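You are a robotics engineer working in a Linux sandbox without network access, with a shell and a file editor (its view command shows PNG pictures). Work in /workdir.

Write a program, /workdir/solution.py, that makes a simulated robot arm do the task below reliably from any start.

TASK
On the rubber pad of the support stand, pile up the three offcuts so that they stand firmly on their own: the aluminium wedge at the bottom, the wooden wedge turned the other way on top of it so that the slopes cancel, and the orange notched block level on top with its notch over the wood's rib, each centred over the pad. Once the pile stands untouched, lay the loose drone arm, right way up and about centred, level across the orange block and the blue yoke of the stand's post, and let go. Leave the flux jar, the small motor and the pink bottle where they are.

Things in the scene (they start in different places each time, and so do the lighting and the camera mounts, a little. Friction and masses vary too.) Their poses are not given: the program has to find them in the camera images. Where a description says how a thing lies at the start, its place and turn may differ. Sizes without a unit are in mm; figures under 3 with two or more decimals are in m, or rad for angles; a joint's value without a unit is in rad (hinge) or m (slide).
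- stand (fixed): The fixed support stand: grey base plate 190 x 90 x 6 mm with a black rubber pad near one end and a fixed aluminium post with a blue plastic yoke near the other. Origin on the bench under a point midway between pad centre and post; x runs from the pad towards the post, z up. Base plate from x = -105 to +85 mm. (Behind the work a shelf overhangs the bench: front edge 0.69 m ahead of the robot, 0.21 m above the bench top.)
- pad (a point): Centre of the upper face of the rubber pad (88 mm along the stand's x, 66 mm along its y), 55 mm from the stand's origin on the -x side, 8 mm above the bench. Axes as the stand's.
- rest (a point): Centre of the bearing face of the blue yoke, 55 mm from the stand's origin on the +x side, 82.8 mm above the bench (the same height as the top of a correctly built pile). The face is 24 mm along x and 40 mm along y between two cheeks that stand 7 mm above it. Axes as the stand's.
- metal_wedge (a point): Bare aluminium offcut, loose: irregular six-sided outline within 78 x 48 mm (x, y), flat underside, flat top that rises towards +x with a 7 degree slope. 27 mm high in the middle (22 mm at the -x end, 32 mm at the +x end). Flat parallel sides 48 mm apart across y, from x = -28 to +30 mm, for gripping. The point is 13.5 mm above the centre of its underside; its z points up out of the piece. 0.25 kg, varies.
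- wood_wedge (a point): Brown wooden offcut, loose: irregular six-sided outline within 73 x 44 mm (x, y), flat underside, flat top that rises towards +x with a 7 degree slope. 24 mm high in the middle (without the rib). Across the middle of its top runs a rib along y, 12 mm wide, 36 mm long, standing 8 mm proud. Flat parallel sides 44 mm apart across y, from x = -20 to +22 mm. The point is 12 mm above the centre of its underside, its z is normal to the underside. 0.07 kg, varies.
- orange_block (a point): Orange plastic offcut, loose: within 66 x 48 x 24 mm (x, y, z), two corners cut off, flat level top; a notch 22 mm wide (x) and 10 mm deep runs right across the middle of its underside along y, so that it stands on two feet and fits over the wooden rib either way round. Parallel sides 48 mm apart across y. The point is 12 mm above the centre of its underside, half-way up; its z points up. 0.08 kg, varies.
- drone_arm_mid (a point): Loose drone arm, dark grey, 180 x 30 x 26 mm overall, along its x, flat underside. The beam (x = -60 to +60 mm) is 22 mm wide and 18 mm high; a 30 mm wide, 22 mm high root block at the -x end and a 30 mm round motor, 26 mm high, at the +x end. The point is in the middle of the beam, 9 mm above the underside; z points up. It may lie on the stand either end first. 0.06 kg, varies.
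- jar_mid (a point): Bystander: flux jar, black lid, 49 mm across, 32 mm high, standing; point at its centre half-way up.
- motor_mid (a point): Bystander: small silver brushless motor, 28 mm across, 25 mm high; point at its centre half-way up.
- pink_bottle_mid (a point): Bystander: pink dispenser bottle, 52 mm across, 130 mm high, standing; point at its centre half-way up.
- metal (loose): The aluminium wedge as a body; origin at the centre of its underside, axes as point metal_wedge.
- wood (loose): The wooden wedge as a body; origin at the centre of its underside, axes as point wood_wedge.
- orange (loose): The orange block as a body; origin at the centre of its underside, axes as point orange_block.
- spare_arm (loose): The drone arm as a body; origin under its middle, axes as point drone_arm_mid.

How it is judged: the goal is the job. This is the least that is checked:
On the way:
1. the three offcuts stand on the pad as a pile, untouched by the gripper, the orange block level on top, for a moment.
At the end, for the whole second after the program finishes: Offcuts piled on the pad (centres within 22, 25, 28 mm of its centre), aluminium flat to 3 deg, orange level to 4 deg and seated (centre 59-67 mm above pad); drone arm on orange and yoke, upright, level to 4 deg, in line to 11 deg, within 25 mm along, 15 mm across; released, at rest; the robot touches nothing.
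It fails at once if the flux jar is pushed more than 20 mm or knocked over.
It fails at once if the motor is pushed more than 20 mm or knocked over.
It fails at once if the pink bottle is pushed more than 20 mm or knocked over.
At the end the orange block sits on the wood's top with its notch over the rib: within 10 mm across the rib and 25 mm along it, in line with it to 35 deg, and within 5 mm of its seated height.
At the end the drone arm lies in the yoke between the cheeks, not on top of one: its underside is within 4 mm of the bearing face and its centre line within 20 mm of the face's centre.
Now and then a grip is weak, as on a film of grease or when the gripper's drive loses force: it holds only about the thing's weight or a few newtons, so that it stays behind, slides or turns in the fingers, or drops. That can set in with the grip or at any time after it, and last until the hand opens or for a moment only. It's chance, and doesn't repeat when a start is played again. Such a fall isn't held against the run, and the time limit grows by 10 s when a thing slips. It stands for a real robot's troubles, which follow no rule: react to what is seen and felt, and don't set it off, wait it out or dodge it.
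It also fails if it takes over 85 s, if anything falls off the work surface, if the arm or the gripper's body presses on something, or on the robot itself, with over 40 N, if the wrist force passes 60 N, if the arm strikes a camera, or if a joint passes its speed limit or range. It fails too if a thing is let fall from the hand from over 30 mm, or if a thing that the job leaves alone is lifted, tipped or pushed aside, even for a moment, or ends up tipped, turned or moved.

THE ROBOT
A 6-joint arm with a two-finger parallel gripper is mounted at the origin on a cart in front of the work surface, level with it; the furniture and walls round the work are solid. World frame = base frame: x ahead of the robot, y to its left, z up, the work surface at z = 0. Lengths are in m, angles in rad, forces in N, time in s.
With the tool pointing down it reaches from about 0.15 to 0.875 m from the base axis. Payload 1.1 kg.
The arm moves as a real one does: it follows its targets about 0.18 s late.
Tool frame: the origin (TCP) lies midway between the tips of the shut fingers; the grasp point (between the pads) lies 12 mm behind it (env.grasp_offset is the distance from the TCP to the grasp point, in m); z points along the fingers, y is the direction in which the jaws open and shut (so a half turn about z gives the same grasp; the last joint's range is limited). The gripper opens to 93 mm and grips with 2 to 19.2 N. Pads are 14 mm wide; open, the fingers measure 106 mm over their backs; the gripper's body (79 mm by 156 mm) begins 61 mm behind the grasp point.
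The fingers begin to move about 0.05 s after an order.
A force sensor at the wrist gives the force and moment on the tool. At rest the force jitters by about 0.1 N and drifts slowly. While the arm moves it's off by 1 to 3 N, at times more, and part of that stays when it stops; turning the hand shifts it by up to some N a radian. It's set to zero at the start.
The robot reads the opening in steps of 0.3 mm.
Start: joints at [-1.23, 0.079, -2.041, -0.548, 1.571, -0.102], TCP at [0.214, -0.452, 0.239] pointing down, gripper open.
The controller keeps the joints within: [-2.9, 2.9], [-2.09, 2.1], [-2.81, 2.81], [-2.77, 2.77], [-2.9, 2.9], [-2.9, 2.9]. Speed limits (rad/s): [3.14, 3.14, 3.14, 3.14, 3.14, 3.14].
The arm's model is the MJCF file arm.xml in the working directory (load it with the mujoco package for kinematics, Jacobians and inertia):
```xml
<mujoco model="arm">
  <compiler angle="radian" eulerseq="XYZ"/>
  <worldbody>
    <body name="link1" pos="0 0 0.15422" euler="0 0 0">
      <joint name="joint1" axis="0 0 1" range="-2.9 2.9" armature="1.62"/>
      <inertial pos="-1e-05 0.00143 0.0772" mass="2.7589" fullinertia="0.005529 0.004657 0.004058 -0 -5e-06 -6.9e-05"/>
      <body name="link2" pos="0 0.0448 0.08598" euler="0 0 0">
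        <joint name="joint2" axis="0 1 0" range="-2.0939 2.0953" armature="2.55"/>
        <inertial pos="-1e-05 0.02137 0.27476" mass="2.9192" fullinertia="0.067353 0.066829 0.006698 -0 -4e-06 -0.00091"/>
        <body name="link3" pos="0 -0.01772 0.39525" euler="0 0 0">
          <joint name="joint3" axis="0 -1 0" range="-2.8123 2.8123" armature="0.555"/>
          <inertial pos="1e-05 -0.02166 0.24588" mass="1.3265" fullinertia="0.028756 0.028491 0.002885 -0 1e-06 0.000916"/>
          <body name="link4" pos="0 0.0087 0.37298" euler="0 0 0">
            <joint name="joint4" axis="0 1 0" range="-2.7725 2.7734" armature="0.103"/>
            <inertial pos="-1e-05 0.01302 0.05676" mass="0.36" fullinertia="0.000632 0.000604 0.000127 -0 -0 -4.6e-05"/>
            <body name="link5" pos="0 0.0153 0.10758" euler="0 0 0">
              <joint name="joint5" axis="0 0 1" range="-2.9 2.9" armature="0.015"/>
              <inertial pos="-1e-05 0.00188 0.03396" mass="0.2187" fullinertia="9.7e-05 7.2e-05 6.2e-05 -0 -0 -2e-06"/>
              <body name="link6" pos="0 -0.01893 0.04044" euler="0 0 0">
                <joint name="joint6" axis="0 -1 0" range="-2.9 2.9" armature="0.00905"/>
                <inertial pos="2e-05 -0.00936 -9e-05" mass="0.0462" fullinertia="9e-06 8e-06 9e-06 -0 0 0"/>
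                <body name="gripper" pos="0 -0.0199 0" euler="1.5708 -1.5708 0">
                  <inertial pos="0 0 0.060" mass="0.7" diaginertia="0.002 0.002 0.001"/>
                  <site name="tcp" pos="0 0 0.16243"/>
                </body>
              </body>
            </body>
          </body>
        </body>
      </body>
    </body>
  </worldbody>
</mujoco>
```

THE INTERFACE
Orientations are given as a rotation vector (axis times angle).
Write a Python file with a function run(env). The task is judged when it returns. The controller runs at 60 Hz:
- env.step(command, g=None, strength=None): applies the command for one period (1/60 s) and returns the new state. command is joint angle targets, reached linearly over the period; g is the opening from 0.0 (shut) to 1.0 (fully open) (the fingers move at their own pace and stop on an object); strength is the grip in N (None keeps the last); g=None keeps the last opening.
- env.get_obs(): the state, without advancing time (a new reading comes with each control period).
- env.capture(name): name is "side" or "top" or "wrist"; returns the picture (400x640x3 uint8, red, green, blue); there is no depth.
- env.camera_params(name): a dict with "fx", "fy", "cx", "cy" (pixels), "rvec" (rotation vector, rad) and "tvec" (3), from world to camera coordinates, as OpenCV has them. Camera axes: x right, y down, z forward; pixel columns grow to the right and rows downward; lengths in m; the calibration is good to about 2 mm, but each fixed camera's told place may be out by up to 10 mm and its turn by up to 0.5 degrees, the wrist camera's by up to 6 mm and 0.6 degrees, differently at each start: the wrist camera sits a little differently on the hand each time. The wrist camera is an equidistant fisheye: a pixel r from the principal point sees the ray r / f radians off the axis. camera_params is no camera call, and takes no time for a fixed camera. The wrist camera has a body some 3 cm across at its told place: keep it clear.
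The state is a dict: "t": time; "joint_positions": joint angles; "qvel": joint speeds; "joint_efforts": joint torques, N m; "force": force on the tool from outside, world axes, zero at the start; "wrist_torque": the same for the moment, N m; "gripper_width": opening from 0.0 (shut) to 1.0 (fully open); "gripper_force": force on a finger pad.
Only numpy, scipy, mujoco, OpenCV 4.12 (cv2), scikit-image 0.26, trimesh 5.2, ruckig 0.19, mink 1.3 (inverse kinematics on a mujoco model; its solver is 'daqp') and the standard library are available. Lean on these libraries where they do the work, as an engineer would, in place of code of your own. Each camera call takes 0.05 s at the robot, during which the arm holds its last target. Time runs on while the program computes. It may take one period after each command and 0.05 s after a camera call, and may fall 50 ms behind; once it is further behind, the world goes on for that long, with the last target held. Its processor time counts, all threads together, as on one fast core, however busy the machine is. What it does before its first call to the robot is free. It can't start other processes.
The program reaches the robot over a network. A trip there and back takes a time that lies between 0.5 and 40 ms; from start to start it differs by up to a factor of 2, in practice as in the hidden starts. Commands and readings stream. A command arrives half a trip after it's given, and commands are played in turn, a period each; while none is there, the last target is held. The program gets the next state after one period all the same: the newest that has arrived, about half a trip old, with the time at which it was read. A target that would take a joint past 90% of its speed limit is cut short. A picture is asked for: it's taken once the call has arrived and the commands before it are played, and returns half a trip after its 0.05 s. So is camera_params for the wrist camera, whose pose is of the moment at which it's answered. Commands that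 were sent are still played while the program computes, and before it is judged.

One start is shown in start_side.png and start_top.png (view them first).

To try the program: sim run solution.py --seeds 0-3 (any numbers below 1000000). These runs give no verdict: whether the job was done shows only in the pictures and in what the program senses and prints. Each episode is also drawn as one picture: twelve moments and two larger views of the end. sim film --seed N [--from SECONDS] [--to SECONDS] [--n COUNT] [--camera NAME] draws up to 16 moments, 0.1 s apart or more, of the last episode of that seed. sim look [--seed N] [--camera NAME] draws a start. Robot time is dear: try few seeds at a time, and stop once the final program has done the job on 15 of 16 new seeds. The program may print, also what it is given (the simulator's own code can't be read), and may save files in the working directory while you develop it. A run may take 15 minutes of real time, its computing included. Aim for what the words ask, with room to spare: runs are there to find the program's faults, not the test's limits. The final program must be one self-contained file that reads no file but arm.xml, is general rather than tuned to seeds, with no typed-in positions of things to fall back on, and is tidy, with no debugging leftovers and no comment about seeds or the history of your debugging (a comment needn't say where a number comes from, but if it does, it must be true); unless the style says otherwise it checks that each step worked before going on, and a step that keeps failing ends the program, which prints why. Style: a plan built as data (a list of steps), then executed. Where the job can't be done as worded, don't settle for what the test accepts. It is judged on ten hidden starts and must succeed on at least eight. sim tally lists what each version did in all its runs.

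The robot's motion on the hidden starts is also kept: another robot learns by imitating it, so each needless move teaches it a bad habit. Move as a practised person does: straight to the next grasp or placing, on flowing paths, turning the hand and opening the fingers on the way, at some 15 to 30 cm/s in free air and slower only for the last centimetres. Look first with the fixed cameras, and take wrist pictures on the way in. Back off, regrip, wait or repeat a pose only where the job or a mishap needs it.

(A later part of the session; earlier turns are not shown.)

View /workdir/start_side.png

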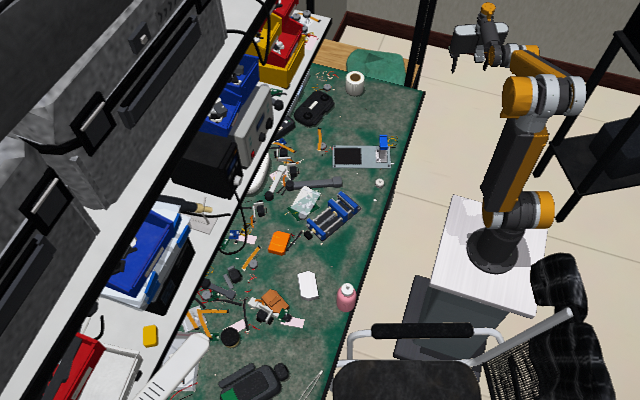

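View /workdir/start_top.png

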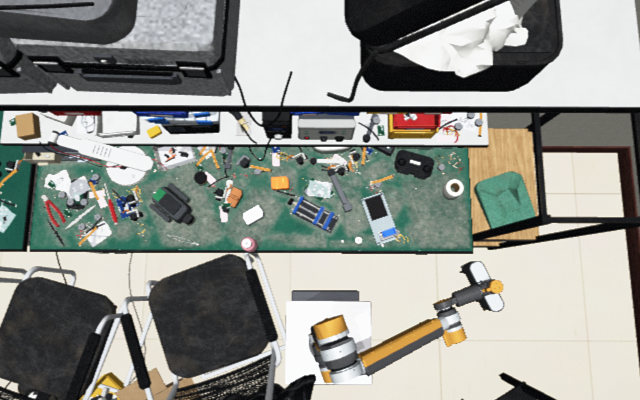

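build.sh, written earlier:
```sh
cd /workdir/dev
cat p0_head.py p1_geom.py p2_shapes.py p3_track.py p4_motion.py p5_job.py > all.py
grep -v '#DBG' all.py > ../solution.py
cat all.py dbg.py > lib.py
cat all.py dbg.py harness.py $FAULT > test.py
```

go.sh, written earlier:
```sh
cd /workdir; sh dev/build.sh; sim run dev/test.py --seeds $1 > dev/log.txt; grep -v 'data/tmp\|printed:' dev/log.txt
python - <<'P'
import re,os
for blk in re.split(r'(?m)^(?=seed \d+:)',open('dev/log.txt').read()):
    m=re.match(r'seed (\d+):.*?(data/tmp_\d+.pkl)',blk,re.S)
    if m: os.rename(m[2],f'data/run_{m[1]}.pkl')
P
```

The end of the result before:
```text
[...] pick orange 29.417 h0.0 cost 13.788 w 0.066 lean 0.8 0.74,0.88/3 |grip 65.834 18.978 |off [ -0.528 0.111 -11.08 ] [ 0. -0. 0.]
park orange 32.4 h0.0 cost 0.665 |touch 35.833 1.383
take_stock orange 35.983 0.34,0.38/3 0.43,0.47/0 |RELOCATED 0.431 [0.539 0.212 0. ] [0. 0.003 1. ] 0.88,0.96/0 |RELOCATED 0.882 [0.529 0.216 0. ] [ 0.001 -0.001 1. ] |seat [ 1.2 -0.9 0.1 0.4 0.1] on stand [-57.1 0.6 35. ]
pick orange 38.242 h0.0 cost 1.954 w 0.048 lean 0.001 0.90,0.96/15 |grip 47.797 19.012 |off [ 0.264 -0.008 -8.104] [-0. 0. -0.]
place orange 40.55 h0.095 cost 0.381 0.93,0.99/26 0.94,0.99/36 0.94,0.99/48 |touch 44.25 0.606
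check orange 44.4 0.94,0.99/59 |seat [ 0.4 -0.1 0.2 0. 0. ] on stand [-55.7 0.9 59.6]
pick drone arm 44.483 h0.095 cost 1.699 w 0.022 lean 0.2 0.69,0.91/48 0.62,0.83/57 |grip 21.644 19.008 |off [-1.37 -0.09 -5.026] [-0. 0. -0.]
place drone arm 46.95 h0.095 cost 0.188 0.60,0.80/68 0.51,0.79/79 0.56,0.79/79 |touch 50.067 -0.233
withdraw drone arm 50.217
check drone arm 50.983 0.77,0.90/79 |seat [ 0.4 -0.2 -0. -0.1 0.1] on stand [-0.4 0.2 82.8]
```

```bash
cd /workdir; python dev/trace.py 30 4 7.4 8.3 9.8 10.2 13.4 14.8; python dev/show.py 30 'range(4,13)' | grep -n 'look\|^[a-z]' | head -30
```

View /workdir/pics/o.png

```text
7.41 [550.8 206.6  22.2] [551.3 207.3  28.5] F [1.6 2.4 0.8] M [-0.16 -0.15 -0.3 ] w75.8 f22.2
7.47 [550.8 206.6  21. ] [552.4 207.4  27.3] F [3.2 2.8 2.2] M [ 0.01 -0.13 -0.47] w75.8 f24.3
7.54 [550.8 206.6  20.2] [553.3 207.5  26.3] F [4.4 3.2 3.6] M [ 0.17 -0.14 -0.61] w75.8 f26.4
7.61 [550.8 206.6  26.4] [554.1 207.6  25.5] F [5.2 3.8 4.8] M [ 0.25 -0.18 -0.75] w75.8 f27.9
7.67 [550.8 206.6  26.4] [555.2 208.3  26.2] F [14.9 10.6  0.5] M [ 0.64 -1.35 -1.94] w79.1 f7.1
7.74 [550.8 206.6  27.1] [557.8 209.8  29.1] F [14.  15.1  1.8] M [ 1.24 -1.2  -2.49] w89.0 f8.6
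7.81 [561.2 213.4  29.3] [557.7 210.   30.2] F [10.  10.4  5.7] M [ 1.05 -0.52 -1.62] w92.0 f6.0
7.88 [561.2 213.4  29.3] [557.8 210.1  30.1] F [0.3 2.9 6. ] M [ 0.43  0.42 -0.28] w92.6 f3.3
7.94 [561.2 213.4  29.3] [558.9 210.8  30. ] F [-0.6  2.   3.9] M [ 0.15  0.29 -0.12] w92.9 f1.9
8.01 [561.2 213.4  29.3] [560.1 211.4  29.8] F [0.2 0.8 2.2] M [-0.04  0.08 -0.1 ] w92.9 f1.1
8.07 [561.2 213.4  29.3] [560.7 211.8  29.4] F [0.4 0.6 1.8] M [-0.14 -0.01 -0.07] w92.9 f0.8

9.80 [554.  210.5  14.3] [556.7 212.3  19.6] F [-4.2  0.5 20. ] M [0.99 2.06 0.19] w92.9 f9.0
9.87 [554.  210.5  14.3] [556.7 212.3  19.6] F [-4.3  0.7 20.1] M [0.99 2.06 0.18] w92.9 f9.0
9.93 [554.  210.5  14.3] [556.7 212.3  19.6] F [-4.2  0.6 20. ] M [0.99 2.05 0.18] w92.9 f9.0
10.00 [554.  210.5  14.3] [556.  211.4  18.3] F [-2.   0.4  2.3] M [-0.14  0.02 -0.02] w86.6 f0.0
10.07 [554.  210.5  14.8] [555.  211.   16.4] F [-4.5 -7.  14.1] M [0.33 1.39 0.95] w76.1 f19.7
10.13 [554.  210.5  17.6] [555.  211.   16.4] F [-3.6 -4.9 12.3] M [0.36 1.23 0.81] w76.1 f19.6
10.20 [554.  210.5  24.5] [555.  211.   16.4] F [-1.3 -3.5  8.9] M [0.2  0.7  0.45] w76.1 f19.6

13.40 [550.4 205.1   5.4] [553.1 206.3   9.7] F [4.1 4.6 4.9] M [ 0.27 -0.2  -0.59] w76.1 f25.8
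13.47 [550.4 205.1   5. ] [553.3 206.4   9.2] F [4.4 4.6 5. ] M [ 0.29 -0.22 -0.6 ] w76.1 f26.0
13.53 [550.4 205.1   4.6] [553.4 206.4   8.7] F [5.  4.6 5. ] M [ 0.3  -0.21 -0.62] w76.1 f26.2
13.60 [550.4 205.1   4.2] [553.5 206.5   8.4] F [5.1 4.6 5.1] M [ 0.31 -0.19 -0.63] w76.1 f26.3
13.67 [550.4 205.1   8.7] [553.6 206.5   8. ] F [5.5 4.9 4.6] M [ 0.31 -0.29 -0.67] w76.1 f26.8
13.73 [550.4 205.1   8.7] [555.7 208.2   9.5] F [ 24.7  19.  -13.1] M [ 1.01 -3.87 -2.82] w82.4 f13.5
13.80 [550.4 205.1   8.7] [558.2 210.2  11.5] F [ 25.8  19.9 -11.2] M [ 1.21 -3.81 -2.92] w90.2 f14.0
13.93 [562.5 213.7  10.7] [558.7 210.9  12.4] F [ 25.4  19.  -10.6] M [ 1.21 -3.83 -2.91] w92.6 f14.1
14.00 [562.5 213.7  10.7] [558.7 211.   12.3] F [14.  11.  -5.9] M [ 0.6  -2.24 -1.64] w92.6 f8.0
14.07 [562.5 213.7  10.7] [559.4 211.5  11.7] F [2.8 2.9 2.8] M [ 0.17 -0.17 -0.41] w92.9 f2.4
14.13 [562.5 213.7  10.7] [560.2 212.   11. ] F [0.9 0.7 1.8] M [-0.11 -0.15 -0.14] w92.9 f0.9
14.20 [562.5 213.7  10.7] [560.5 212.3  10.3] F [-0.7 -0.4  2.4] M [-0.21  0.14  0.12] w92.9 f1.4
14.27 [562.5 213.7  10.7] [560.8 212.5   9.9] F [-1.2 -0.8  1.8] M [-0.27  0.13  0.18] w92.9 f1.1
14.33 [562.5 213.7  10.7] [561.1 212.7   9.8] F [-1.6 -1.1  1.6] M [-0.28  0.18  0.22] w92.9 f1.0
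14.40 [562.5 213.7  10.7] [561.4 212.9   9.9] F [-1.2 -0.7  0.4] M [-0.33 -0.    0.15] w92.9 f0.6
14.47 [562.5 213.7  12.3] [561.8 213.1  10. ] F [-0.6 -0.3 -0.3] M [-0.38 -0.17  0.09] w92.9 f0.4
14.53 [562.5 213.7  16.9] [561.9 213.2  10.1] F [-0.8 -0.3 -0.3] M [-0.38 -0.18  0.1 ] w92.9 f0.4
14.60 [562.5 213.7  25.8] [561.9 213.4  10.5] F [-0.3 -0.4 -0.3] M [-0.37 -0.2   0.07] w92.9 f0.2
14.67 [562.5 213.7  37.4] [562.2 213.4  13.6] F [-0.  -0.7 -0.9] M [-0.4  -0.19  0.08] w92.9 f0.4
14.73 [562.5 213.7  45.7] [562.3 213.5  20.3] F [-0.6  0.1 -1.5] M [-0.4  -0.17  0.12] w92.9 f0.4
14.80 [562.3 213.3  49. ] [562.5 213.6  29.5] F [-0.6 -0.2 -0.5] M [-0.38 -0.14  0.11] w92.9 f0.4

1:survey bench 0.0
2:  look 0.333 [ 0.214 -0.451  0.238]
5:pick metal 0.333
7:  look 1.65 [ 0.266 -0.268  0.196]
9:  look 2.467 [ 0.322 -0.064  0.15 ]
12:  look 3.275 [0.354 0.063 0.123]
15:  look 3.625 [0.375 0.14  0.097]
24:take_stock metal 8.108
25:  look 8.175 [0.561 0.212 0.029]
28:pick metal 8.175
32:park metal 10.05
35:take_stock metal 13.767
36:  look 13.883 [0.559 0.211 0.012]
38:pick metal 13.883
40:take_stock metal 14.417
41:pick metal 14.417
45:place metal 17.067
47:  look 17.7 [0.557 0.191 0.065]
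53:  look 18.717 [ 0.542 -0.053  0.095]
57:  look 19.217 [ 0.536 -0.163  0.072]
62:check metal 20.567
63:  look 20.633 [ 0.534 -0.187  0.013]
66:pick wood 20.633
68:  look 21.3 [ 0.533 -0.167  0.076]
72:  look 22.117 [0.522 0.043 0.095]
77:  look 22.633 [0.516 0.175 0.096]
82:  look 22.983 [0.512 0.259 0.089]
87:place wood 23.9
89:take_stock wood 24.117
90:park wood 24.117
```

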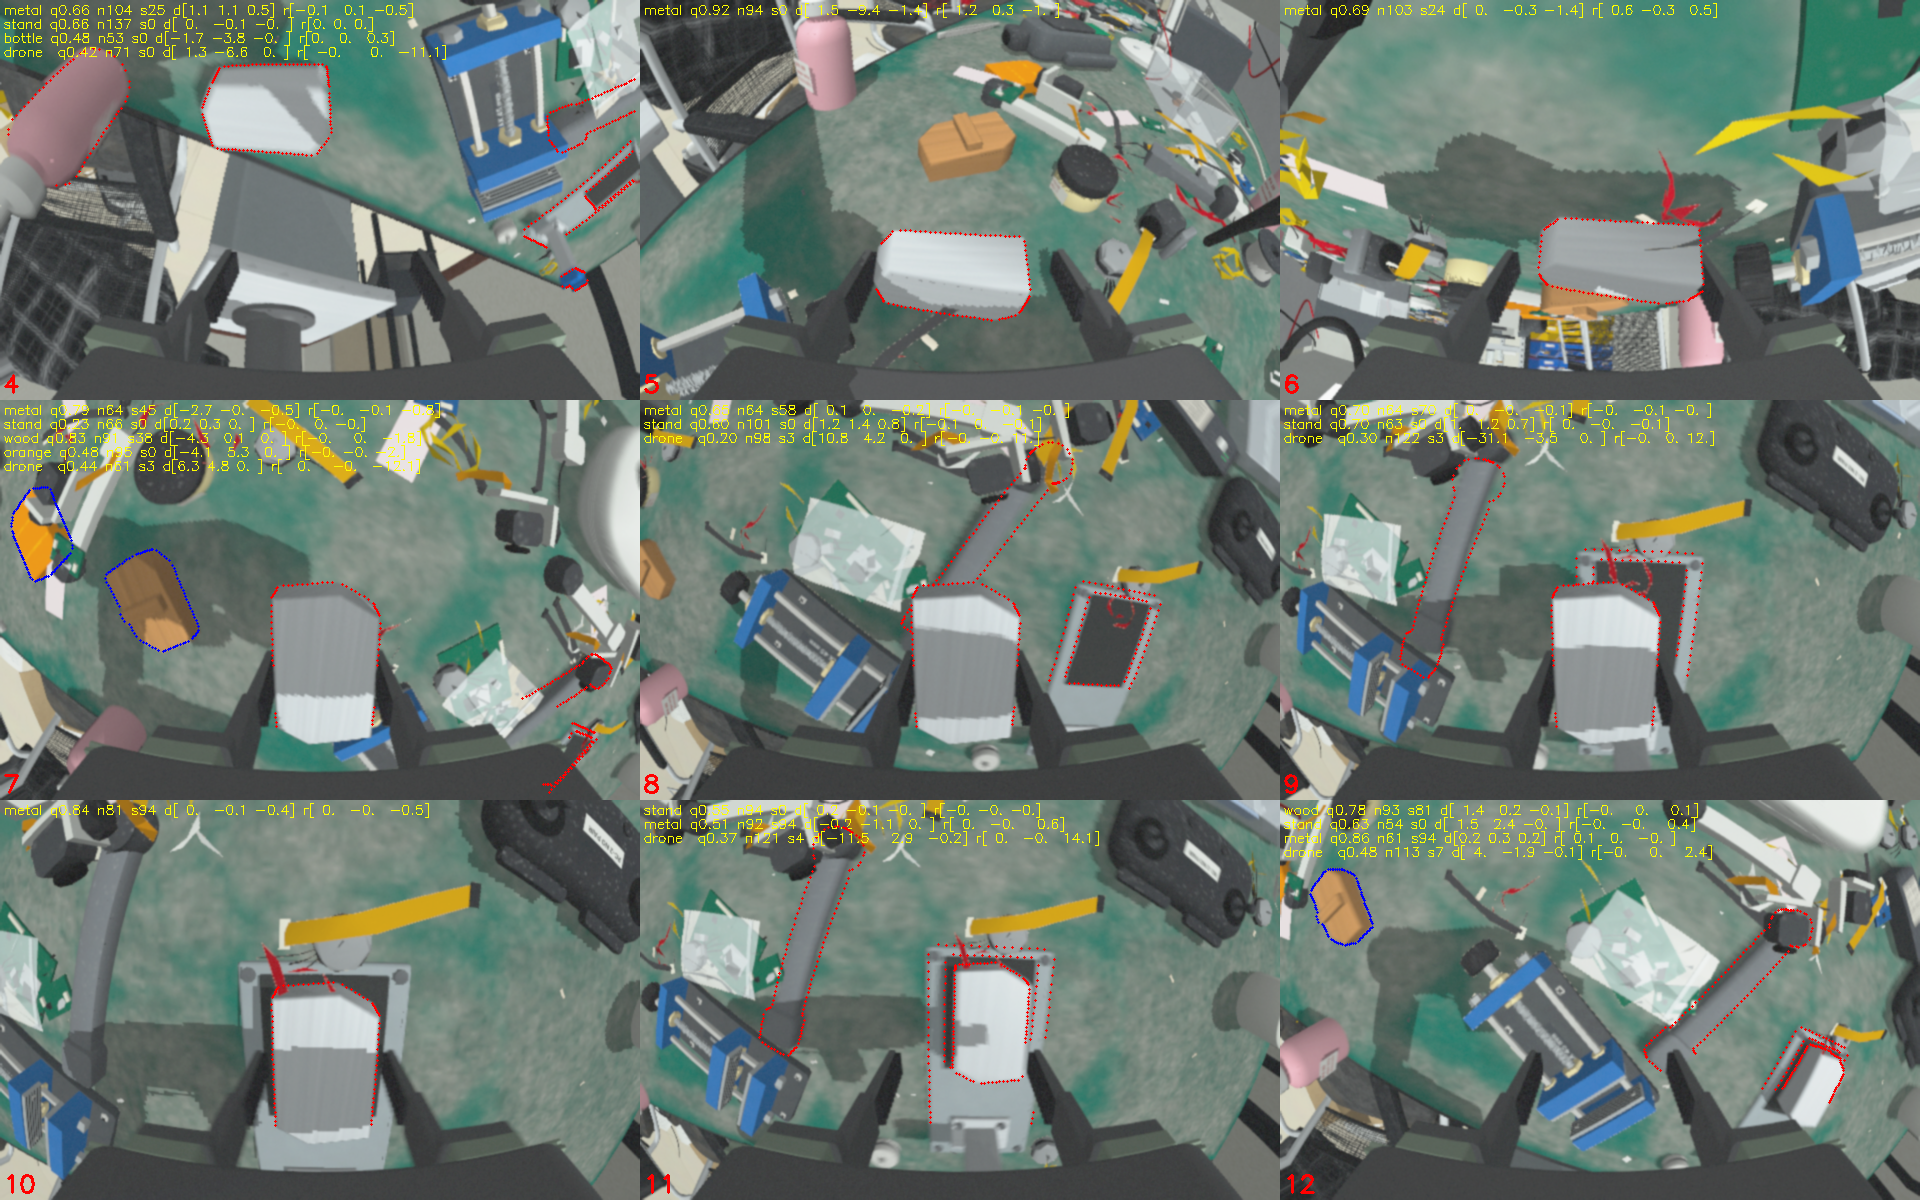

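```bash
cd /workdir; PYTHONPATH=dev python - <<'E'
from ed import *
ed('p3_track','''    def accept(self, name, fit):
''','''    def accept(self, name, fit):
        self.quality[name] = fit.quality
        if name != "fingers" and (fit.quality < 0.7 or name in ("bottle", "drone arm")):
            # Only clear views of sharp-edged things may change the calibration.
            self.poses[name] = fit.pose
            self.reset(self.slots[name], fit.cov[11:, 11:])
            return
''','self.poses[name], self.quality[name] = fit.start, fit.quality','self.poses[name] = fit.start',
'''        self.reset([10], 0.005 ** 2)
''','''        self.reset([10], 0.005 ** 2)
        self.cov[:6, :6] += spread(0.04, 0.01)
''','def update(self, view, name):','def update(self, view, name, in_passing=False):',
'''several periods."""
        if name == self.held''','''several periods.

        A thing that is only seen `in_passing` must match clearly; otherwise it may be half hidden.
        """
        if name == self.held''',
'if fit.quality > (0.25 if name in ("wood", "orange") else 0.33) and fit.hits > 20:','''quality, hits = (0.55, 45 if name == "drone arm" else 22) if in_passing else (0.25 if name in ("wood", "orange") else 0.33, 20)
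        if fit.quality > quality and fit.hits > hits:''')
ed('p5_job','for _ in tracker.update(view, name))','for _ in tracker.update(view, name, in_passing=True))',
'''    @staticmethod
    def awkwardness(T, posts):''','    def awkwardness(self, T, posts):',
'''        return (10 * ramp(over, -0.08, 0.02) + 500 * max(0, over - 0.03)
''','''        points = apply(T, np.r_[HAND, JAW_SLIDES])
        in_clutter = (ramp(points[:, 2], 0.055, 0.04) * ramp(self.room(points), 0.02, 0.005)).max()
        return (10 * ramp(over, -0.08, 0.02) + 500 * max(0, over - 0.03) + 10 * in_clutter
''','''        self.follow(path)
        robot.settle(0.0035)
''','''        self.follow(path)
        robot.hold_until(lambda: self.feel() or robot.lag < 0.0035, 0.7)
''','''        self.release(name)
        self.strays.add(name)
''','''        self.release(name)
        lowest = apply(self.poses[name], CORNERS[name])[:, 2].min()
        if abs(lowest) < 0.005:
            self.poses[name] = pose(-lowest * Z) @ self.poses[name]
        self.strays.add(name)
''')
ed('p4_motion','HAND = hand_points()\n','HAND = hand_points()\nJAW_SLIDES = np.array([(x, y, -58) for x in (-14, 14) for y in (-85, -55, 55, 85)]) * MM\n',
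'''lambda: np.linalg.norm((self.hand - self.target)[:3, 3]) < within''','lambda: self.lag < within','''    @property
    def opening''','''    @property
    def lag(self):
        return np.linalg.norm((self.hand - self.target)[:3, 3])

    @property
    def opening''')
E
sh dev/build.sh; cat > dev/a8.py <<'E'
import sys;sys.path.insert(0,'dev')
from show import *
G=np.stack(np.meshgrid(np.arange(.39,.57,.003),np.arange(-.07,.17,.003),np.arange(0,.09,.003),indexing='ij'),-1);P=G.reshape(-1,3);hit=np.zeros(len(P));n=hit.copy()
for s in (7,30,32):
    seen=set()
    for tr,v,*_ in load(s)['recs']:
        if id(v) in seen or tr.held:continue
        seen.add(id(v));u=np.int32(tr.camera.project(apply(inverse(v.hand@tr.mount),P)).round());ok=(u[:,0]>=0)&(u[:,0]<640)&(u[:,1]>=0)&(u[:,1]<280);n+=ok;hit[ok]+=(v.log[...,2]-v.log[...,1])[u[ok,1],u[ok,0]]>.3
sc=(hit/(n+2)).reshape(G.shape[:3]);print(np.c_[G[0,0,:,2],sc.max((0,1))].round(3).T)
E
python dev/a8.py; rm data/run_*; echo wood > dev/which; FAULT=fc.py sh dev/go.sh 18|grep -v drawn; python dev/sum.py 18 | cut -c1-220; sed -n '/^# -* job/,$p' solution.py
```

```text
[[0.    0.003 0.006 0.009 0.012 0.015 0.018 0.021 0.024 0.027 0.03  0.033 0.036 0.039 0.042 0.045 0.048 0.051 0.054 0.057 0.06  0.063 0.066 0.069 0.072 0.075 0.078 0.081 0.084 0.087]
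 [0.78  0.775 0.769 0.757 0.788 0.848 0.826 0.848 0.933 0.933 0.956 0.956 0.953 0.951 0.951 0.946 0.939 0.938 0.938 0.935 0.786 0.643 0.615 0.556 0.538 0.5   0.52  0.481 0.462 0.462]]
seed 18: ran (29.83 s, 1.3 s of it while the program computed)
  peaks (forces smoothed over 0.04 s; joint_speed as a share of its limit): {'wrist_N': 9.77, 'joint_speed': 0.47}
    14.5 s, pick: the wood slipped out of the fingers.
    Giving up on 'pick wood': the wood slipped out of the fingers.
1 run
== seed 18 end 27.9
survey bench 0.0
pick metal 0.358 h0.135 cost 4.941 w 0.048 lean 0.0 0.70,0.81/14 0.67,0.73/23 0.62,0.73/38 |grip 47.797 19.013 |off [-0.154 -0.25 -9.255] [-0.1 0. 0. ]
place metal 5.083 h0.135 cost 4.746 0.72,0.78/62 0.67,0.75/83 0.70,0.77/83 |touch 9.967 -0.037
check metal 10.117 0.85,0.90/83 |seat [ 0.7 0.1 0.1 -0. 0. ] on stand [-55.7 -0.1 8.1]
pick wood 10.192 h0.115 cost 21.231 w 0.071 lean 0.8 0.86,0.98/90 0.83,0.98/90 |grip 70.944 18.997 |off [ 2.372 0.063 -8.604] [-0. 0. -0.] h0.0 cost 12.32
take_stock wood 14.542 0.78,0.94/0 |RELOCATED 0.777 [ 0.469 0.24 -0. ] [-0.007 0.006 1. ] |seat [ 1. 0.1 0. -0.1 0.1] on stand [-56. -0.1 8. ]
pick wood 15.042 h0.0 cost 25.003 w 0.071 lean 0.8 |grip 70.944 19.006 |off [ 2.276 0.179 -9.031] [ 0. 0. -0.]
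park wood 16.608 h0.0 cost 12.318 |touch 19.575 5.536
take_stock wood 19.725 0.64,0.86/34 |seat [ 1. 0.1 0. -0.1 0.1] on stand [-56. -0.1 8. ]
pick wood 19.983 h0.0 cost 2.116 w 0.071 lean 0.082 |grip 71.245 18.994 |off [ 0.061 -0.084 -10.942] [-0. 0. 0.]
park wood 22.317 h0.0 cost 0.005 |touch 24.083 -6.281
take_stock wood 24.233 |SHIFTED wood 0.265 0.822 0.82,0.94/34 |seat [ 1.1 0.1 0. -0.1 0.1] on stand [-56.1 -0.1 8. ]
pick wood 24.383 h0.0 cost 1.826 w 0.071 lean 0.091 |grip 70.944 18.959 |off [ -0.436 -0.16 -11.861] [ 0. 0. -0.]
park wood 24.917 h0.0 cost 0.01 |touch 26.05 -0.148
take_stock wood 26.2 0.76,0.96/50 |seat [ 0.9 0. 0. -0. 0.1] on stand [-55.9 -0. 8. ]
pick wood 26.35 h0.0 cost 1.818 w 0.071 lean 0.078 |grip 70.944 19.01 |off [ 0.182 0.048 -11.339] [ 0. -0. 0.]
park wood 26.85 h0.0 cost 0.005 |touch 27.733 -0.391
take_stock wood 27.883 0.78,0.96/72 |seat [ 0.8 0. 0.1 -0. 0.1] on stand [-55.8 -0. 8.1]
   FORCE DROPS [(14.34, 19.0, 15.5), (14.36, 15.5, 12.1), (14.53, 8.5, 1.4)]
# --------------------------------------------------------------------- job

IMPOSSIBLE = 25  # cost from which a hand pose is not attempted
# How far a placed thing may be from its seat: along x, y, z (mm), in turn and in tilt (degrees).
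TOLERANCES = {"metal": (10, 10, 3, 30, 2.5), "wood": (9, 9, 3.5, 12, 2.5),
              "orange": (6, 10, 3.5, 20, 3), "drone arm": (12, 7, 3, 5, 3)}


class Option(NamedTuple):
    cost: float
    hand: np.ndarray
    width: float = 0.0


def cheapest(options, extra_cost):
    """The option with the least sum of its own and the extra cost; it is returned with that sum."""
    best = Option(np.inf, None)
    for option in sorted(options, key=lambda o: o.cost):
        if option.cost < best.cost:
            best = min(best, option._replace(cost=option.cost + extra_cost(option.hand)), key=lambda o: o.cost)
    return best


class Scene:
    """What is where, and which hand poses suit it."""

    def __init__(self, tracker, grasp_offset):
        self.tracker, self.poses, self.grasp_offset = tracker, tracker.poses, grasp_offset
        self.offset = np.eye(4)  # takes places from the fixed cameras' map to the world
        self.room_map = None
        self.placed = []

    def room(self, places):
        """Distance from places on the bench to the nearest clutter."""
        cell = np.round((places - self.offset[:3, 3] - BENCH[0, 0])[..., :2] / CELL).astype(int)
        cell = np.clip(cell, 0, np.array(self.room_map.shape) - 1)
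        return self.room_map[cell[..., 0], cell[..., 1]]

    def posts(self, but):
        """Cylinders round the bottle, the yoke and every loose thing but one."""
        rows = [(*self.poses["bottle"][:2, 3], BOTTLE_RADIUS + (0 if self.tracker.quality["bottle"] else 0.008), BOTTLE_HEIGHT)]
        rows += [(*apply(self.poses["stand"], np.array([0.055, y, 0]))[:2], 0.016, 0.09) for y in (-0.014, 0.014)]
        for name in LOOSE:
            if name != but:
                top = apply(self.poses[name], CORNERS[name])[:, 2].max()
                xs, radius = (np.linspace(-0.075, 0.075, 5), 0.02) if name == "drone arm" else ((-0.015, 0.015), 0.028)
                rows += [(*apply(self.poses[name], MIDDLES[name] + x * X)[:2], radius, top) for x in xs]
        return np.array(rows)

    def seats(self, name):
        """The poses in which a thing belongs."""
        def on_slope(wedge, height):
            return self.poses[wedge] @ pose(height * Z, -WEDGE * Y)

        if name == "wood":
            return [on_slope("metal", 0.027) @ pose(0.002 * X) @ HALF_TURN]
        if name == "orange":
            return [on_slope("wood", 0.024) @ way for way in BOTH_WAYS]
        return [self.poses["stand"] @ pose(PAD_CENTRE if name == "metal" else REST_HEIGHT * Z) @ way for way in BOTH_WAYS]

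    def is_seated(self, name):
        for seat in self.seats(name):
            T = inverse(seat) @ self.poses[name]
            errors = np.r_[T[:3, 3] / MM, np.degrees([yaw_of(T), np.linalg.norm(swing(Z, T[:3, 2]))])]
            if (abs(errors) < TOLERANCES[name]).all():
                return True
        return False

    def is_next(self, name):
        """Whether a thing is due and lies so that it can go straight to its seat."""
        return name == LOOSE[len(self.placed)] and self.poses[name][2, 2] > 0.85

    def parking(self, name, T, levelling=1.0):
        """Poses on the nearest clear patch of bench: upright, or on its side if it is upside down now.

        With `levelling` under 1 it is turned only part of the way, and tips flat when released.
        """
        upright = T[2, 2] > 0.85
        spots = BENCH[::2, ::2].reshape(-1, 3)
        spots = spots[(spots[:, 0] < CRUISE_REACH) & (abs(spots[:, 1]) < 0.45)]
        posts = self.posts(name)
        posts[0, 2] += 0.05
        posts = np.r_[posts, [(*apply(self.poses["stand"], x * X)[:2], 0.058, 0) for x in (-0.065, -0.01, 0.045)]]
        reach, needed = ((-0.07, 0, 0.07), 0.04) if name == "drone arm" else ((0,), 0.06 if upright else 0.09)
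        lack = 0
        for at in (spots + x * T[:3, 0] for x in reach):
            known = (np.linalg.norm(at[:, None, :2] - posts[:, :2], axis=2) - posts[:, 2]).min(1)
            lack = np.maximum(lack, needed - np.minimum(self.room(at), known))
        spot = spots[np.argmin(np.linalg.norm((spots - T[:3, 3])[:, :2], axis=1) + 15 * lack)]
        ups = [T[:3, 2]] if T[2, 2] > -0.5 else [T[:3, 1], -T[:3, 1]]
        yaws = [0] if name == "drone arm" else np.arange(8) * np.pi / 4
        return [resting(name, rot(yaw * Z) @ rot(levelling * swing(up, Z)) @ T[:3, :3], spot) for up in ups for yaw in yaws]

    def grasps(self, name):
        """Hand poses across a pair of the thing's faces, from above or tilted about the jaws' axis."""
        T, options = self.poses[name], []
        middle = apply(T, MIDDLES[name])
        middle[2] = max(middle[2], apply(T, CORNERS[name])[:, 2].min() + self.grasp_offset + 0.0035)
        for ends, (normal, width) in enumerate(FACES[name]):
            across = T[:3, :3] @ normal
            if abs(across[2]) < 0.7:
                tips = middle + np.outer((-1, 1), across) * (width / 2 + 0.016)
                cost = ends * (1.8 + 3 * ramp(self.room(tips).min(), 0.014, 0.004))
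                for y in across, -across:
                    z = unit(y * y[2] - Z)
                    frame = np.r_[np.c_[np.cross(y, z), y, z, middle], [(0, 0, 0, 1)]]
                    options += [Option(cost + 4 * abs(tilt) + 12 * tilt ** 2, frame @ pose(rotvec=tilt * Y) @ pose(self.grasp_offset * Z), width)
                                for tilt in np.linspace(-0.8, 0.8, 9)]
        return options

    def awkwardness(self, T, posts):
        """Cost of coming down to a hand pose that is near the wrist's limit or near something solid."""
        places, R = T[:3, 3] + np.outer((0, 0.015, 0.04, 0.07), Z), np.tile(T[:3, :3], (4, 1, 1))
        over = abs(wrist_angle(T)) - WRIST_RANGE
        lowest = min(apply(T, HAND)[:, 2].min() - 0.02, forearm_points(places, R)[..., 2].min() - FOREARM_RADIUS - 0.065)
        points = apply(T, np.r_[HAND, JAW_SLIDES])
        in_clutter = (ramp(points[:, 2], 0.055, 0.04) * ramp(self.room(points), 0.02, 0.005)).max()
        return (10 * ramp(over, -0.08, 0.02) + 500 * max(0, over - 0.03) + 10 * in_clutter
                + 1300 * max(0, 0.02 - arm_clearance(places[:1], R[:1], posts))
                + 1000 * max(0, -lowest) + 100 * max(0, T[2, 2] + 0.66)
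                + needed_lean(places, R) @ (250, 40, 4, 4))

    def release(self, name, start, grip, seats):
        """The best hand pose in which to let go of a thing held with `grip` (the hand in the thing's frame)."""
        posts = self.posts(name)
        options = [Option(abs(wrist_angle(seat @ grip) - wrist_angle(start)), seat @ grip) for seat in seats]
        if name == "metal" and len(seats) == 2 and self.tracker.sureness["wood"] > 5:
            options = [option._replace(cost=option.cost + self.wood_turn(seat, option.hand))
                       for option, seat in zip(options, seats)]
        return cheapest(options, lambda T: self.awkwardness(T, posts))

    def wood_turn(self, metal, hand):
        """The way the metal lies fixes the way the wood must lie; this is the turning that will take."""
        angles = np.array([[wrist_angle(T) for T in (hand, self.poses["wood"] @ way @ DOWN, metal @ HALF_TURN @ way @ DOWN)]
                           for way in BOTH_WAYS])
        return (abs(np.diff(angles)).sum(1) + 2.5 * (abs(angles[:, 1:]).max(1) > WRIST_RANGE)).min()

    def grasp_cost(self, name, hand, seats):
        """Cost of taking a thing with this hand pose and putting it down, whichever way it may prove to lie."""
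        doubt = ramp(self.tracker.sureness[name], 15, 0) / 2 if name == "wood" else 0
        onward = [self.release(name, hand, inverse(self.poses[name] @ way) @ hand, seats).cost for way in BOTH_WAYS[:2 if doubt else 1]]
        if doubt:
            onward = np.minimum(onward, min(onward) + 20) * (1 - doubt, doubt)
        return self.awkwardness(hand, self.posts(name)) + sum(onward)


class Job:
    """The steps of the plan. Each raises Mishap if it does not work."""

    def __init__(self, env):
        self.env, self.robot = env, Robot(env)
        camera = Camera(env.camera_params("wrist"), fisheye=True)
        self.tracker = Tracker(camera, inverse(self.robot.hand) @ camera.pose)
        self.scene = Scene(self.tracker, env.grasp_offset)
        self.poses = self.tracker.poses
        self.home = self.robot.target
        self.backlog = iter(())  # picture work that is done a little at a time while moving
        self.width = 0.0  # of the grip in use
        self.taken_from = np.eye(4)  # pose of the last thing picked up
        self.weakened = False  # the grip in use has lost force at some time
        self.strays = set()  # things that are no longer where they were last seen
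        self.handled = set()  # things that have been gripped since the fixed cameras last placed them
        self.empty_grasps = Counter()
        self.misses = []  # places where a thing was looked for in vain

    # ---- seeing

    def look(self):
        self.backlog = iter(())
        view = self.robot.look()
        self.tracker.new_picture()
        return view

    def glance(self, *names):
        """Take a wrist picture; fit the held thing and `names` at once, and the rest while moving on."""
        view, tracker = self.look(), self.tracker
        if tracker.held:
            before = self.poses[tracker.held]
            tracker.confirm(view, tracker.held, self.weakened)
            change = self.poses[tracker.held] - before
            self.weakened |= np.linalg.norm(change[:3, 2]) > 0.1 or abs(change[:3, 3] @ before[:3, 2]) > 0.004
        for name in names:
            list(tracker.update(view, name))
        self.backlog = (None for name in SHAPES if name not in names for _ in tracker.update(view, name, in_passing=True))

    # ---- moving

    def follow(self, path, until=0.0, pace=1.0, firm=False):
        """Move along a path until so much of it is left. With `firm`, a weakening grip ends the move."""
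        while path.left > until if until else not path.done:
            next(self.backlog, None)
            self.robot.step(path.advance(pace))
            self.feel()
            if firm:
                self.mind_grip(path)

    def mind_grip(self, path):
        if self.weakened and path.left > 0.1:
            self.robot.halt()
            raise Mishap(f"the grip on the {self.tracker.held} went weak")

    def brake(self, path):
        for pace in np.linspace(1, 0, 10):
            self.robot.step(path.advance(pace))
        self.robot.settle(0.003)

    def feel(self):
        robot, held = self.robot, self.tracker.held
        if held and robot.state["gripper_force"] < 0.6 * GRIP:
            self.weakened = True
        if held and robot.opening < self.width - 0.008:
            robot.halt()
            self.let_go(held)
            self.strays.add(held)
            raise Mishap(f"the {held} slipped out of the fingers")
        if np.linalg.norm(robot.force) > (16 if held else 9):
            robot.step(pose(0.005 * unit(robot.force)) @ robot.hand)
            robot.settle()
            raise Mishap("the hand bumped into something")

    def let_go(self, name):
        self.robot.jaws = self.width + 0.022
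        self.tracker.put(name, self.robot.hand @ self.poses[name], SEATED)
        self.tracker.held = None

    def move(self, goal, rise=0.0):
        load = finger_points(self.robot.jaws)
        self.follow(Path(self.robot.target, goal, rise, 0, load, self.scene.posts(self.tracker.held), 0.05))
        self.robot.settle(0.003)

    def rise_needed(self, goal):
        """How far to lift straight up before heading for a goal."""
        at = self.robot.target
        if np.linalg.norm((goal - at)[:2, 3]) < 0.008 and angle_between(at, goal) < 0.25:
            return 0.0
        posts = self.scene.posts(self.tracker.held)
        near = posts[(np.linalg.norm(posts[:, :2] - at[:2, 3], axis=1) < 0.04), 3]
        return max(0.0, max([0.035, *near]) + 0.012 - at[2, 3])

    def approach(self, name, seats):
        """Bring the open fingers down round a thing. Returns False, at rest, if it has to be thought over."""
        robot, scene = self.robot, self.scene

        def choose(start):
            return cheapest([o._replace(cost=o.cost + abs(wrist_angle(o.hand) - wrist_angle(start))) for o in scene.grasps(name)],
                            lambda T: scene.grasp_cost(name, T, seats))

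        grasp = choose(robot.target)
        if grasp.hand is None or grasp.cost > IMPOSSIBLE + 15:
            raise Mishap(f"the {name} lies where the hand cannot take it")
        expected = scene.grasp_cost(name, grasp.hand, seats)
        rise = self.rise_needed(grasp.hand)
        drop = np.clip((robot.target - grasp.hand)[2, 3] + rise, 0, 0.045)
        if np.linalg.norm((robot.target - grasp.hand)[:2, 3]) > 0.008:
            drop = 0.045
        jaws = min(grasp.width + 0.022, FULL_OPENING)
        path = Path(robot.target, grasp.hand, rise, drop, finger_points(max(jaws, robot.jaws)), scene.posts(name), 0.035)
        if rise:
            self.follow(path, max(path.left - rise - 0.04, drop))
        robot.jaws, self.width = jaws, grasp.width
        for mark in 0.5, 0.28, 0.15, 0.07, 0.04:
            if mark < path.left - 0.015 and (mark > 0.05 or self.tracker.quality[name] < 0.6):
                self.follow(path, mark)
                self.glance(name)
                grasp = min(scene.grasps(name), key=lambda o: angle_between(o.hand, grasp.hand), default=grasp)
                if scene.grasp_cost(name, grasp.hand, seats) > expected + 5:
                    grasp = choose(grasp.hand)
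                    expected = scene.grasp_cost(name, grasp.hand, seats)
                if not path.aim(grasp.hand):
                    self.brake(path)
                    return False
        if not self.tracker.quality[name]:
            self.brake(path)
            self.strays.add(name)
            raise Mishap(f"the wrist camera does not show the {name} where it was expected")
        self.follow(path)
        robot.hold_until(lambda: self.feel() or robot.lag < 0.0035, 0.7)
        return True

    def carry(self, name, seats, firm):
        """Take the held thing to one of `seats()` and lower it until it bears; says whether it is down."""
        robot, scene = self.robot, self.scene
        release = scene.release(name, robot.target, inverse(self.poses[name]), seats())
        if firm and release.cost > IMPOSSIBLE + 10:
            raise Mishap(f"the {name} cannot be put in its place as it is held")
        load = apply(self.poses[name], np.concatenate([part.samples[::8, 0] for part in SHAPES[name]]))
        rise = self.rise_needed(release.hand)
        drop = 0.025 if rise or firm else np.clip((robot.target - release.hand)[2, 3], 0, 0.025)
        path = Path(robot.target, release.hand, rise, drop, np.r_[load, finger_points(self.width)], scene.posts(name),
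                    0.02 if self.weakened and not firm else 0.006)
        for mark in (max(path.left - 0.11, 0.14), 0.14, 0.04) if firm else ():
            if mark < path.left - 0.015:
                self.follow(path, mark, firm=firm)
                self.glance("stand", *scene.placed[-1:])
                self.mind_grip(path)
                goals = [seat @ inverse(self.poses[name]) for seat in seats()]
                goal = min(goals, key=lambda T: angle_between(T, release.hand))
                if scene.awkwardness(goal, scene.posts(name)) > IMPOSSIBLE + 10 or not path.aim(goal):
                    self.brake(path)
                    return False
        self.follow(path, 0.03 if self.weakened else 0.018)
        early = self.touch_down(path, 0.007 if firm or not self.weakened else 0.0005)
        if firm and name == "orange" and early > 0.004 and not self.weakened:
            # A foot has landed on the rib.
            self.move(pose(0.03 * Z) @ robot.target)
            self.glance("stand", "wood")
            return False
        return True

    def touch_down(self, path, overrun):
        """Lower the held thing until it bears, or `overrun` past the goal; returns the height above the goal."""
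        robot = self.robot
        unloaded = max(np.median(robot.forces, 0)[2], -3.5)
        while not path.done or robot.target[2, 3] > path.goal[2] - overrun:
            robot.step(pose(-0.006 * PERIOD * Z) @ robot.target if path.done else path.advance(0.7 if self.weakened else 1))
            due = robot.hand[2, 3] - path.goal[2] < 0.003 and not self.weakened
            if robot.force[2] - unloaded > (1.5 if due else 5):
                robot.step(pose(((robot.hand - robot.target)[2, 3] + 0.3 * MM) * Z) @ robot.target)
                break
            unloaded += 0.03 * (robot.force[2] - unloaded)
            self.feel()
        else:
            robot.hold_until(lambda: robot.hand[2, 3] < path.goal[2] + 0.002 or robot.force[2] - unloaded > 5, 0.6)
        return robot.hand[2, 3] - path.goal[2]

    def release(self, name):
        self.let_go(name)
        if not self.robot.hold_until(lambda: self.robot.opening > self.width + 0.01, 1.5):
            raise Mishap("the fingers did not open")

    # ---- steps

    def survey(self, _):
        """Find everything with the fixed cameras; the wrist camera's view of the stand shows their offset."""
        overview = Overview(self.env)
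        found = {name: overview.find(name) for name in overview.LOOKS}
        self.scene.room_map = overview.room({name: found[name] for name in LOOSE})
        self.tracker.guess("stand", found["stand"])
        view = self.look()
        self.tracker.calibrate(view)
        list(self.tracker.update(view, "stand"))
        self.scene.offset = pose((self.poses["stand"] - found.pop("stand"))[:3, 3] * (1, 1, 0))
        for name, T in found.items():
            self.tracker.guess(name, self.scene.offset @ T)
        evidence = sum(facing(shot, "wood", found["wood"]) for shot in overview.shots)
        self.poses["wood"] = self.poses["wood"] @ BOTH_WAYS[int(evidence < 0)]
        self.tracker.sureness["wood"] = min(abs(evidence), 15)

    def pick(self, name):
        robot, scene = self.robot, self.scene
        seats = scene.seats(name) if scene.is_next(name) else scene.parking(name, self.poses[name])
        if not any(self.approach(name, seats) for _ in range(3)):
            raise Mishap(f"found no way to take the {name}")
        robot.jaws = 0
        robot.hold_until(lambda: robot.state["gripper_force"] > 0.7 * GRIP, 0.5)
        if abs(robot.opening - self.width) > 0.004 or robot.state["gripper_force"] < 0.6 * GRIP:
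            self.empty_grasps[name] += (robot.opening < 0.015) * (1 if name in self.handled else 2)
            robot.jaws = self.width + 0.022
            self.strays.add(name)
            raise Mishap(f"the fingers did not close firmly on the {name}")
        # The jaws have squared and centred it.
        T = inverse(robot.hand) @ self.poses[name]
        middle = apply(T, MIDDLES[name])
        normal = max((side * T[:3, :3] @ n for n, _ in FACES[name] for side in (1, -1)), key=lambda n: n[1])
        self.taken_from, self.weakened, self.backlog = self.poses[name], False, iter(())
        self.tracker.put(name, pose(middle * (1, 0, 1), swing(normal, Y)) @ pose(-middle) @ T, GRIPPED)
        self.tracker.held = name
        self.handled.add(name)

    def place(self, name):
        if not any(self.carry(name, lambda: self.scene.seats(name), firm=True) for _ in range(3)):
            raise Mishap(f"the {name} does not go down into its place")
        self.release(name)
        # It has come to bear, so it lies flat on its seat unless the check shows otherwise.
        seat = self.scene.seats(name)[0]
        T = inverse(seat) @ self.poses[name]
        self.tracker.put(name, seat @ pose(T[:3, 3] * (1, 1, 0), yaw_of(T) * Z), SEATED)
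        self.scene.placed.append(name)

    def park(self, name):
        """Set the held thing down out of the way, or back where it lay if it has hardly left."""
        T = self.robot.hand @ self.poses[name]
        choices = [self.scene.parking(name, T, levelling) for levelling in (1, 0.7, 0.35, 0)]
        if self.weakened and np.linalg.norm((T - self.taken_from)[:2, 3]) < 0.08:
            choices.insert(0, [self.taken_from @ way for way in BOTH_WAYS])
        seats, least = None, np.inf
        for choice in choices:
            cost = self.scene.release(name, self.robot.target, inverse(self.poses[name]), choice).cost
            if cost < least:
                seats, least = choice, cost
            if least < IMPOSSIBLE:
                break
        self.carry(name, lambda: seats, firm=False)
        self.release(name)
        lowest = apply(self.poses[name], CORNERS[name])[:, 2].min()
        if abs(lowest) < 0.005:
            self.poses[name] = pose(-lowest * Z) @ self.poses[name]
        self.strays.add(name)

    def check(self, name):
        """See that a released thing stands where it belongs."""
        if not self.tracker.confirm(self.look(), name):
            self.strays.add(name)
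        if name in self.strays or not all(self.scene.is_seated(each) for each in self.scene.placed):
            raise Mishap(f"the {name} does not stand as it should")

    def withdraw(self, _):
        self.move(pose(0.06 * Z) @ self.robot.target)

    def find_again(self, name):
        """Look for a stray thing from where the hand is, then from above it, then with the fixed cameras."""
        robot, tracker, T = self.robot, self.tracker, self.poses[name]
        if self.empty_grasps[name] < 2:
            lying = apply(T, CORNERS[name])[:, 2].min() < 0.006
            as_before = min(0.45, 0.85 * tracker.quality[name])
            if lying and as_before and tracker.confirm(self.look(), name) and tracker.quality[name] > as_before:
                return
            others = self.scene.seats(name)[:1] + [self.taken_from]
            likely = [T] + [other for other in others if np.linalg.norm((other - T)[:2, 3]) < 0.05]
            if tracker.relocate(self.look(), name, likely, hastily=True):
                return
            above = to_waypoint(robot.target) * (1, 1, 1, 0, 0, 0, 1)
            above[0], above[2] = min(above[0], CRUISE_REACH), max(above[2], 0.11)
            self.move(from_waypoint(above), self.rise_needed(self.home))
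            if tracker.relocate(self.look(), name, likely):
                return
        if self.empty_grasps.pop(name, 0) or name not in self.handled:
            self.misses.append(T[:3, 3])
        self.handled.discard(name)
        self.move(self.home, self.rise_needed(self.home))
        overview = Overview(self.env)
        for place in self.misses + [self.poses[other][:3, 3] for other in LOOSE if other not in self.strays]:
            overview.rule_out(place - self.scene.offset[:3, 3])
        tracker.guess(name, self.scene.offset @ overview.find(name))

    def take_stock(self, name):
        """After a mishap: see how things stand and return the steps that are now needed."""
        scene, again = self.scene, Step(Job.take_stock, name)
        if scene.room_map is None:
            return PLAN
        if self.tracker.held:
            return [Step(Job.park, self.tracker.held), again]
        self.robot.hold_until(lambda: abs(self.robot.state["qvel"]).max() < 0.03 and self.robot.opening > self.width + 0.01, 0.8)
        if scene.placed and scene.placed[-1] not in self.strays:
            view, top = self.look(), scene.placed[-1]
            if self.tracker.in_view(view, top) and not self.strays and not self.tracker.confirm(view, top):
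                self.strays.add(top)
        for stray in [each for each in LOOSE if each in self.strays]:
            self.find_again(stray)
            self.strays.remove(stray)
        scene.placed = list(takewhile(scene.is_seated, LOOSE))
        if scene.placed == LOOSE:
            return PLAN[-2:]
        due, pad = LOOSE[len(scene.placed)], apply(self.poses["stand"], PAD_CENTRE)
        in_the_way = [each for each in LOOSE[len(scene.placed) + 1:] if np.linalg.norm(self.poses[each][:2, 3] - pad[:2]) < 0.06]
        if in_the_way or not scene.is_next(due):
            first = max(in_the_way, key=lambda each: self.poses[each][2, 3], default=due)
            return [Step(Job.pick, first), Step(Job.park, first), again]
        return PLAN[PLAN.index(Step(Job.pick, due)):]


class Step(NamedTuple):
    action: Callable
    thing: str


PLAN = [
    Step(Job.survey, "bench"),
    Step(Job.pick, "metal"), Step(Job.place, "metal"), Step(Job.check, "metal"),
    Step(Job.pick, "wood"), Step(Job.place, "wood"), Step(Job.check, "wood"),
    Step(Job.pick, "orange"), Step(Job.place, "orange"), Step(Job.check, "orange"),
    Step(Job.pick, "drone arm"), Step(Job.place, "drone arm"),
    Step(Job.withdraw, "drone arm"), Step(Job.check, "drone arm"),
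]
TRIES = 5


def run(env):
    job, steps, tries = Job(env), deque(PLAN), Counter()
    reason = "it had no effect"
    while steps:
        step = steps.popleft()
        tries[step] += 1
        if tries[step] > TRIES * (3 if step.action is Job.take_stock else 1):
            print(f"Giving up on '{step.action.__name__} {step.thing}': {reason}.")
            return
        try:
            steps = deque(step.action(job, step.thing) or steps)
        except Mishap as mishap:
            reason = mishap
            print(f"{job.robot.state['t']:.1f} s, {step.action.__name__}: {mishap}.")
            steps = deque([Step(Job.take_stock, step.thing)])
    print(f"Done after {job.robot.state['t']:.1f} s: the pile stands and the drone arm lies across it.")
```

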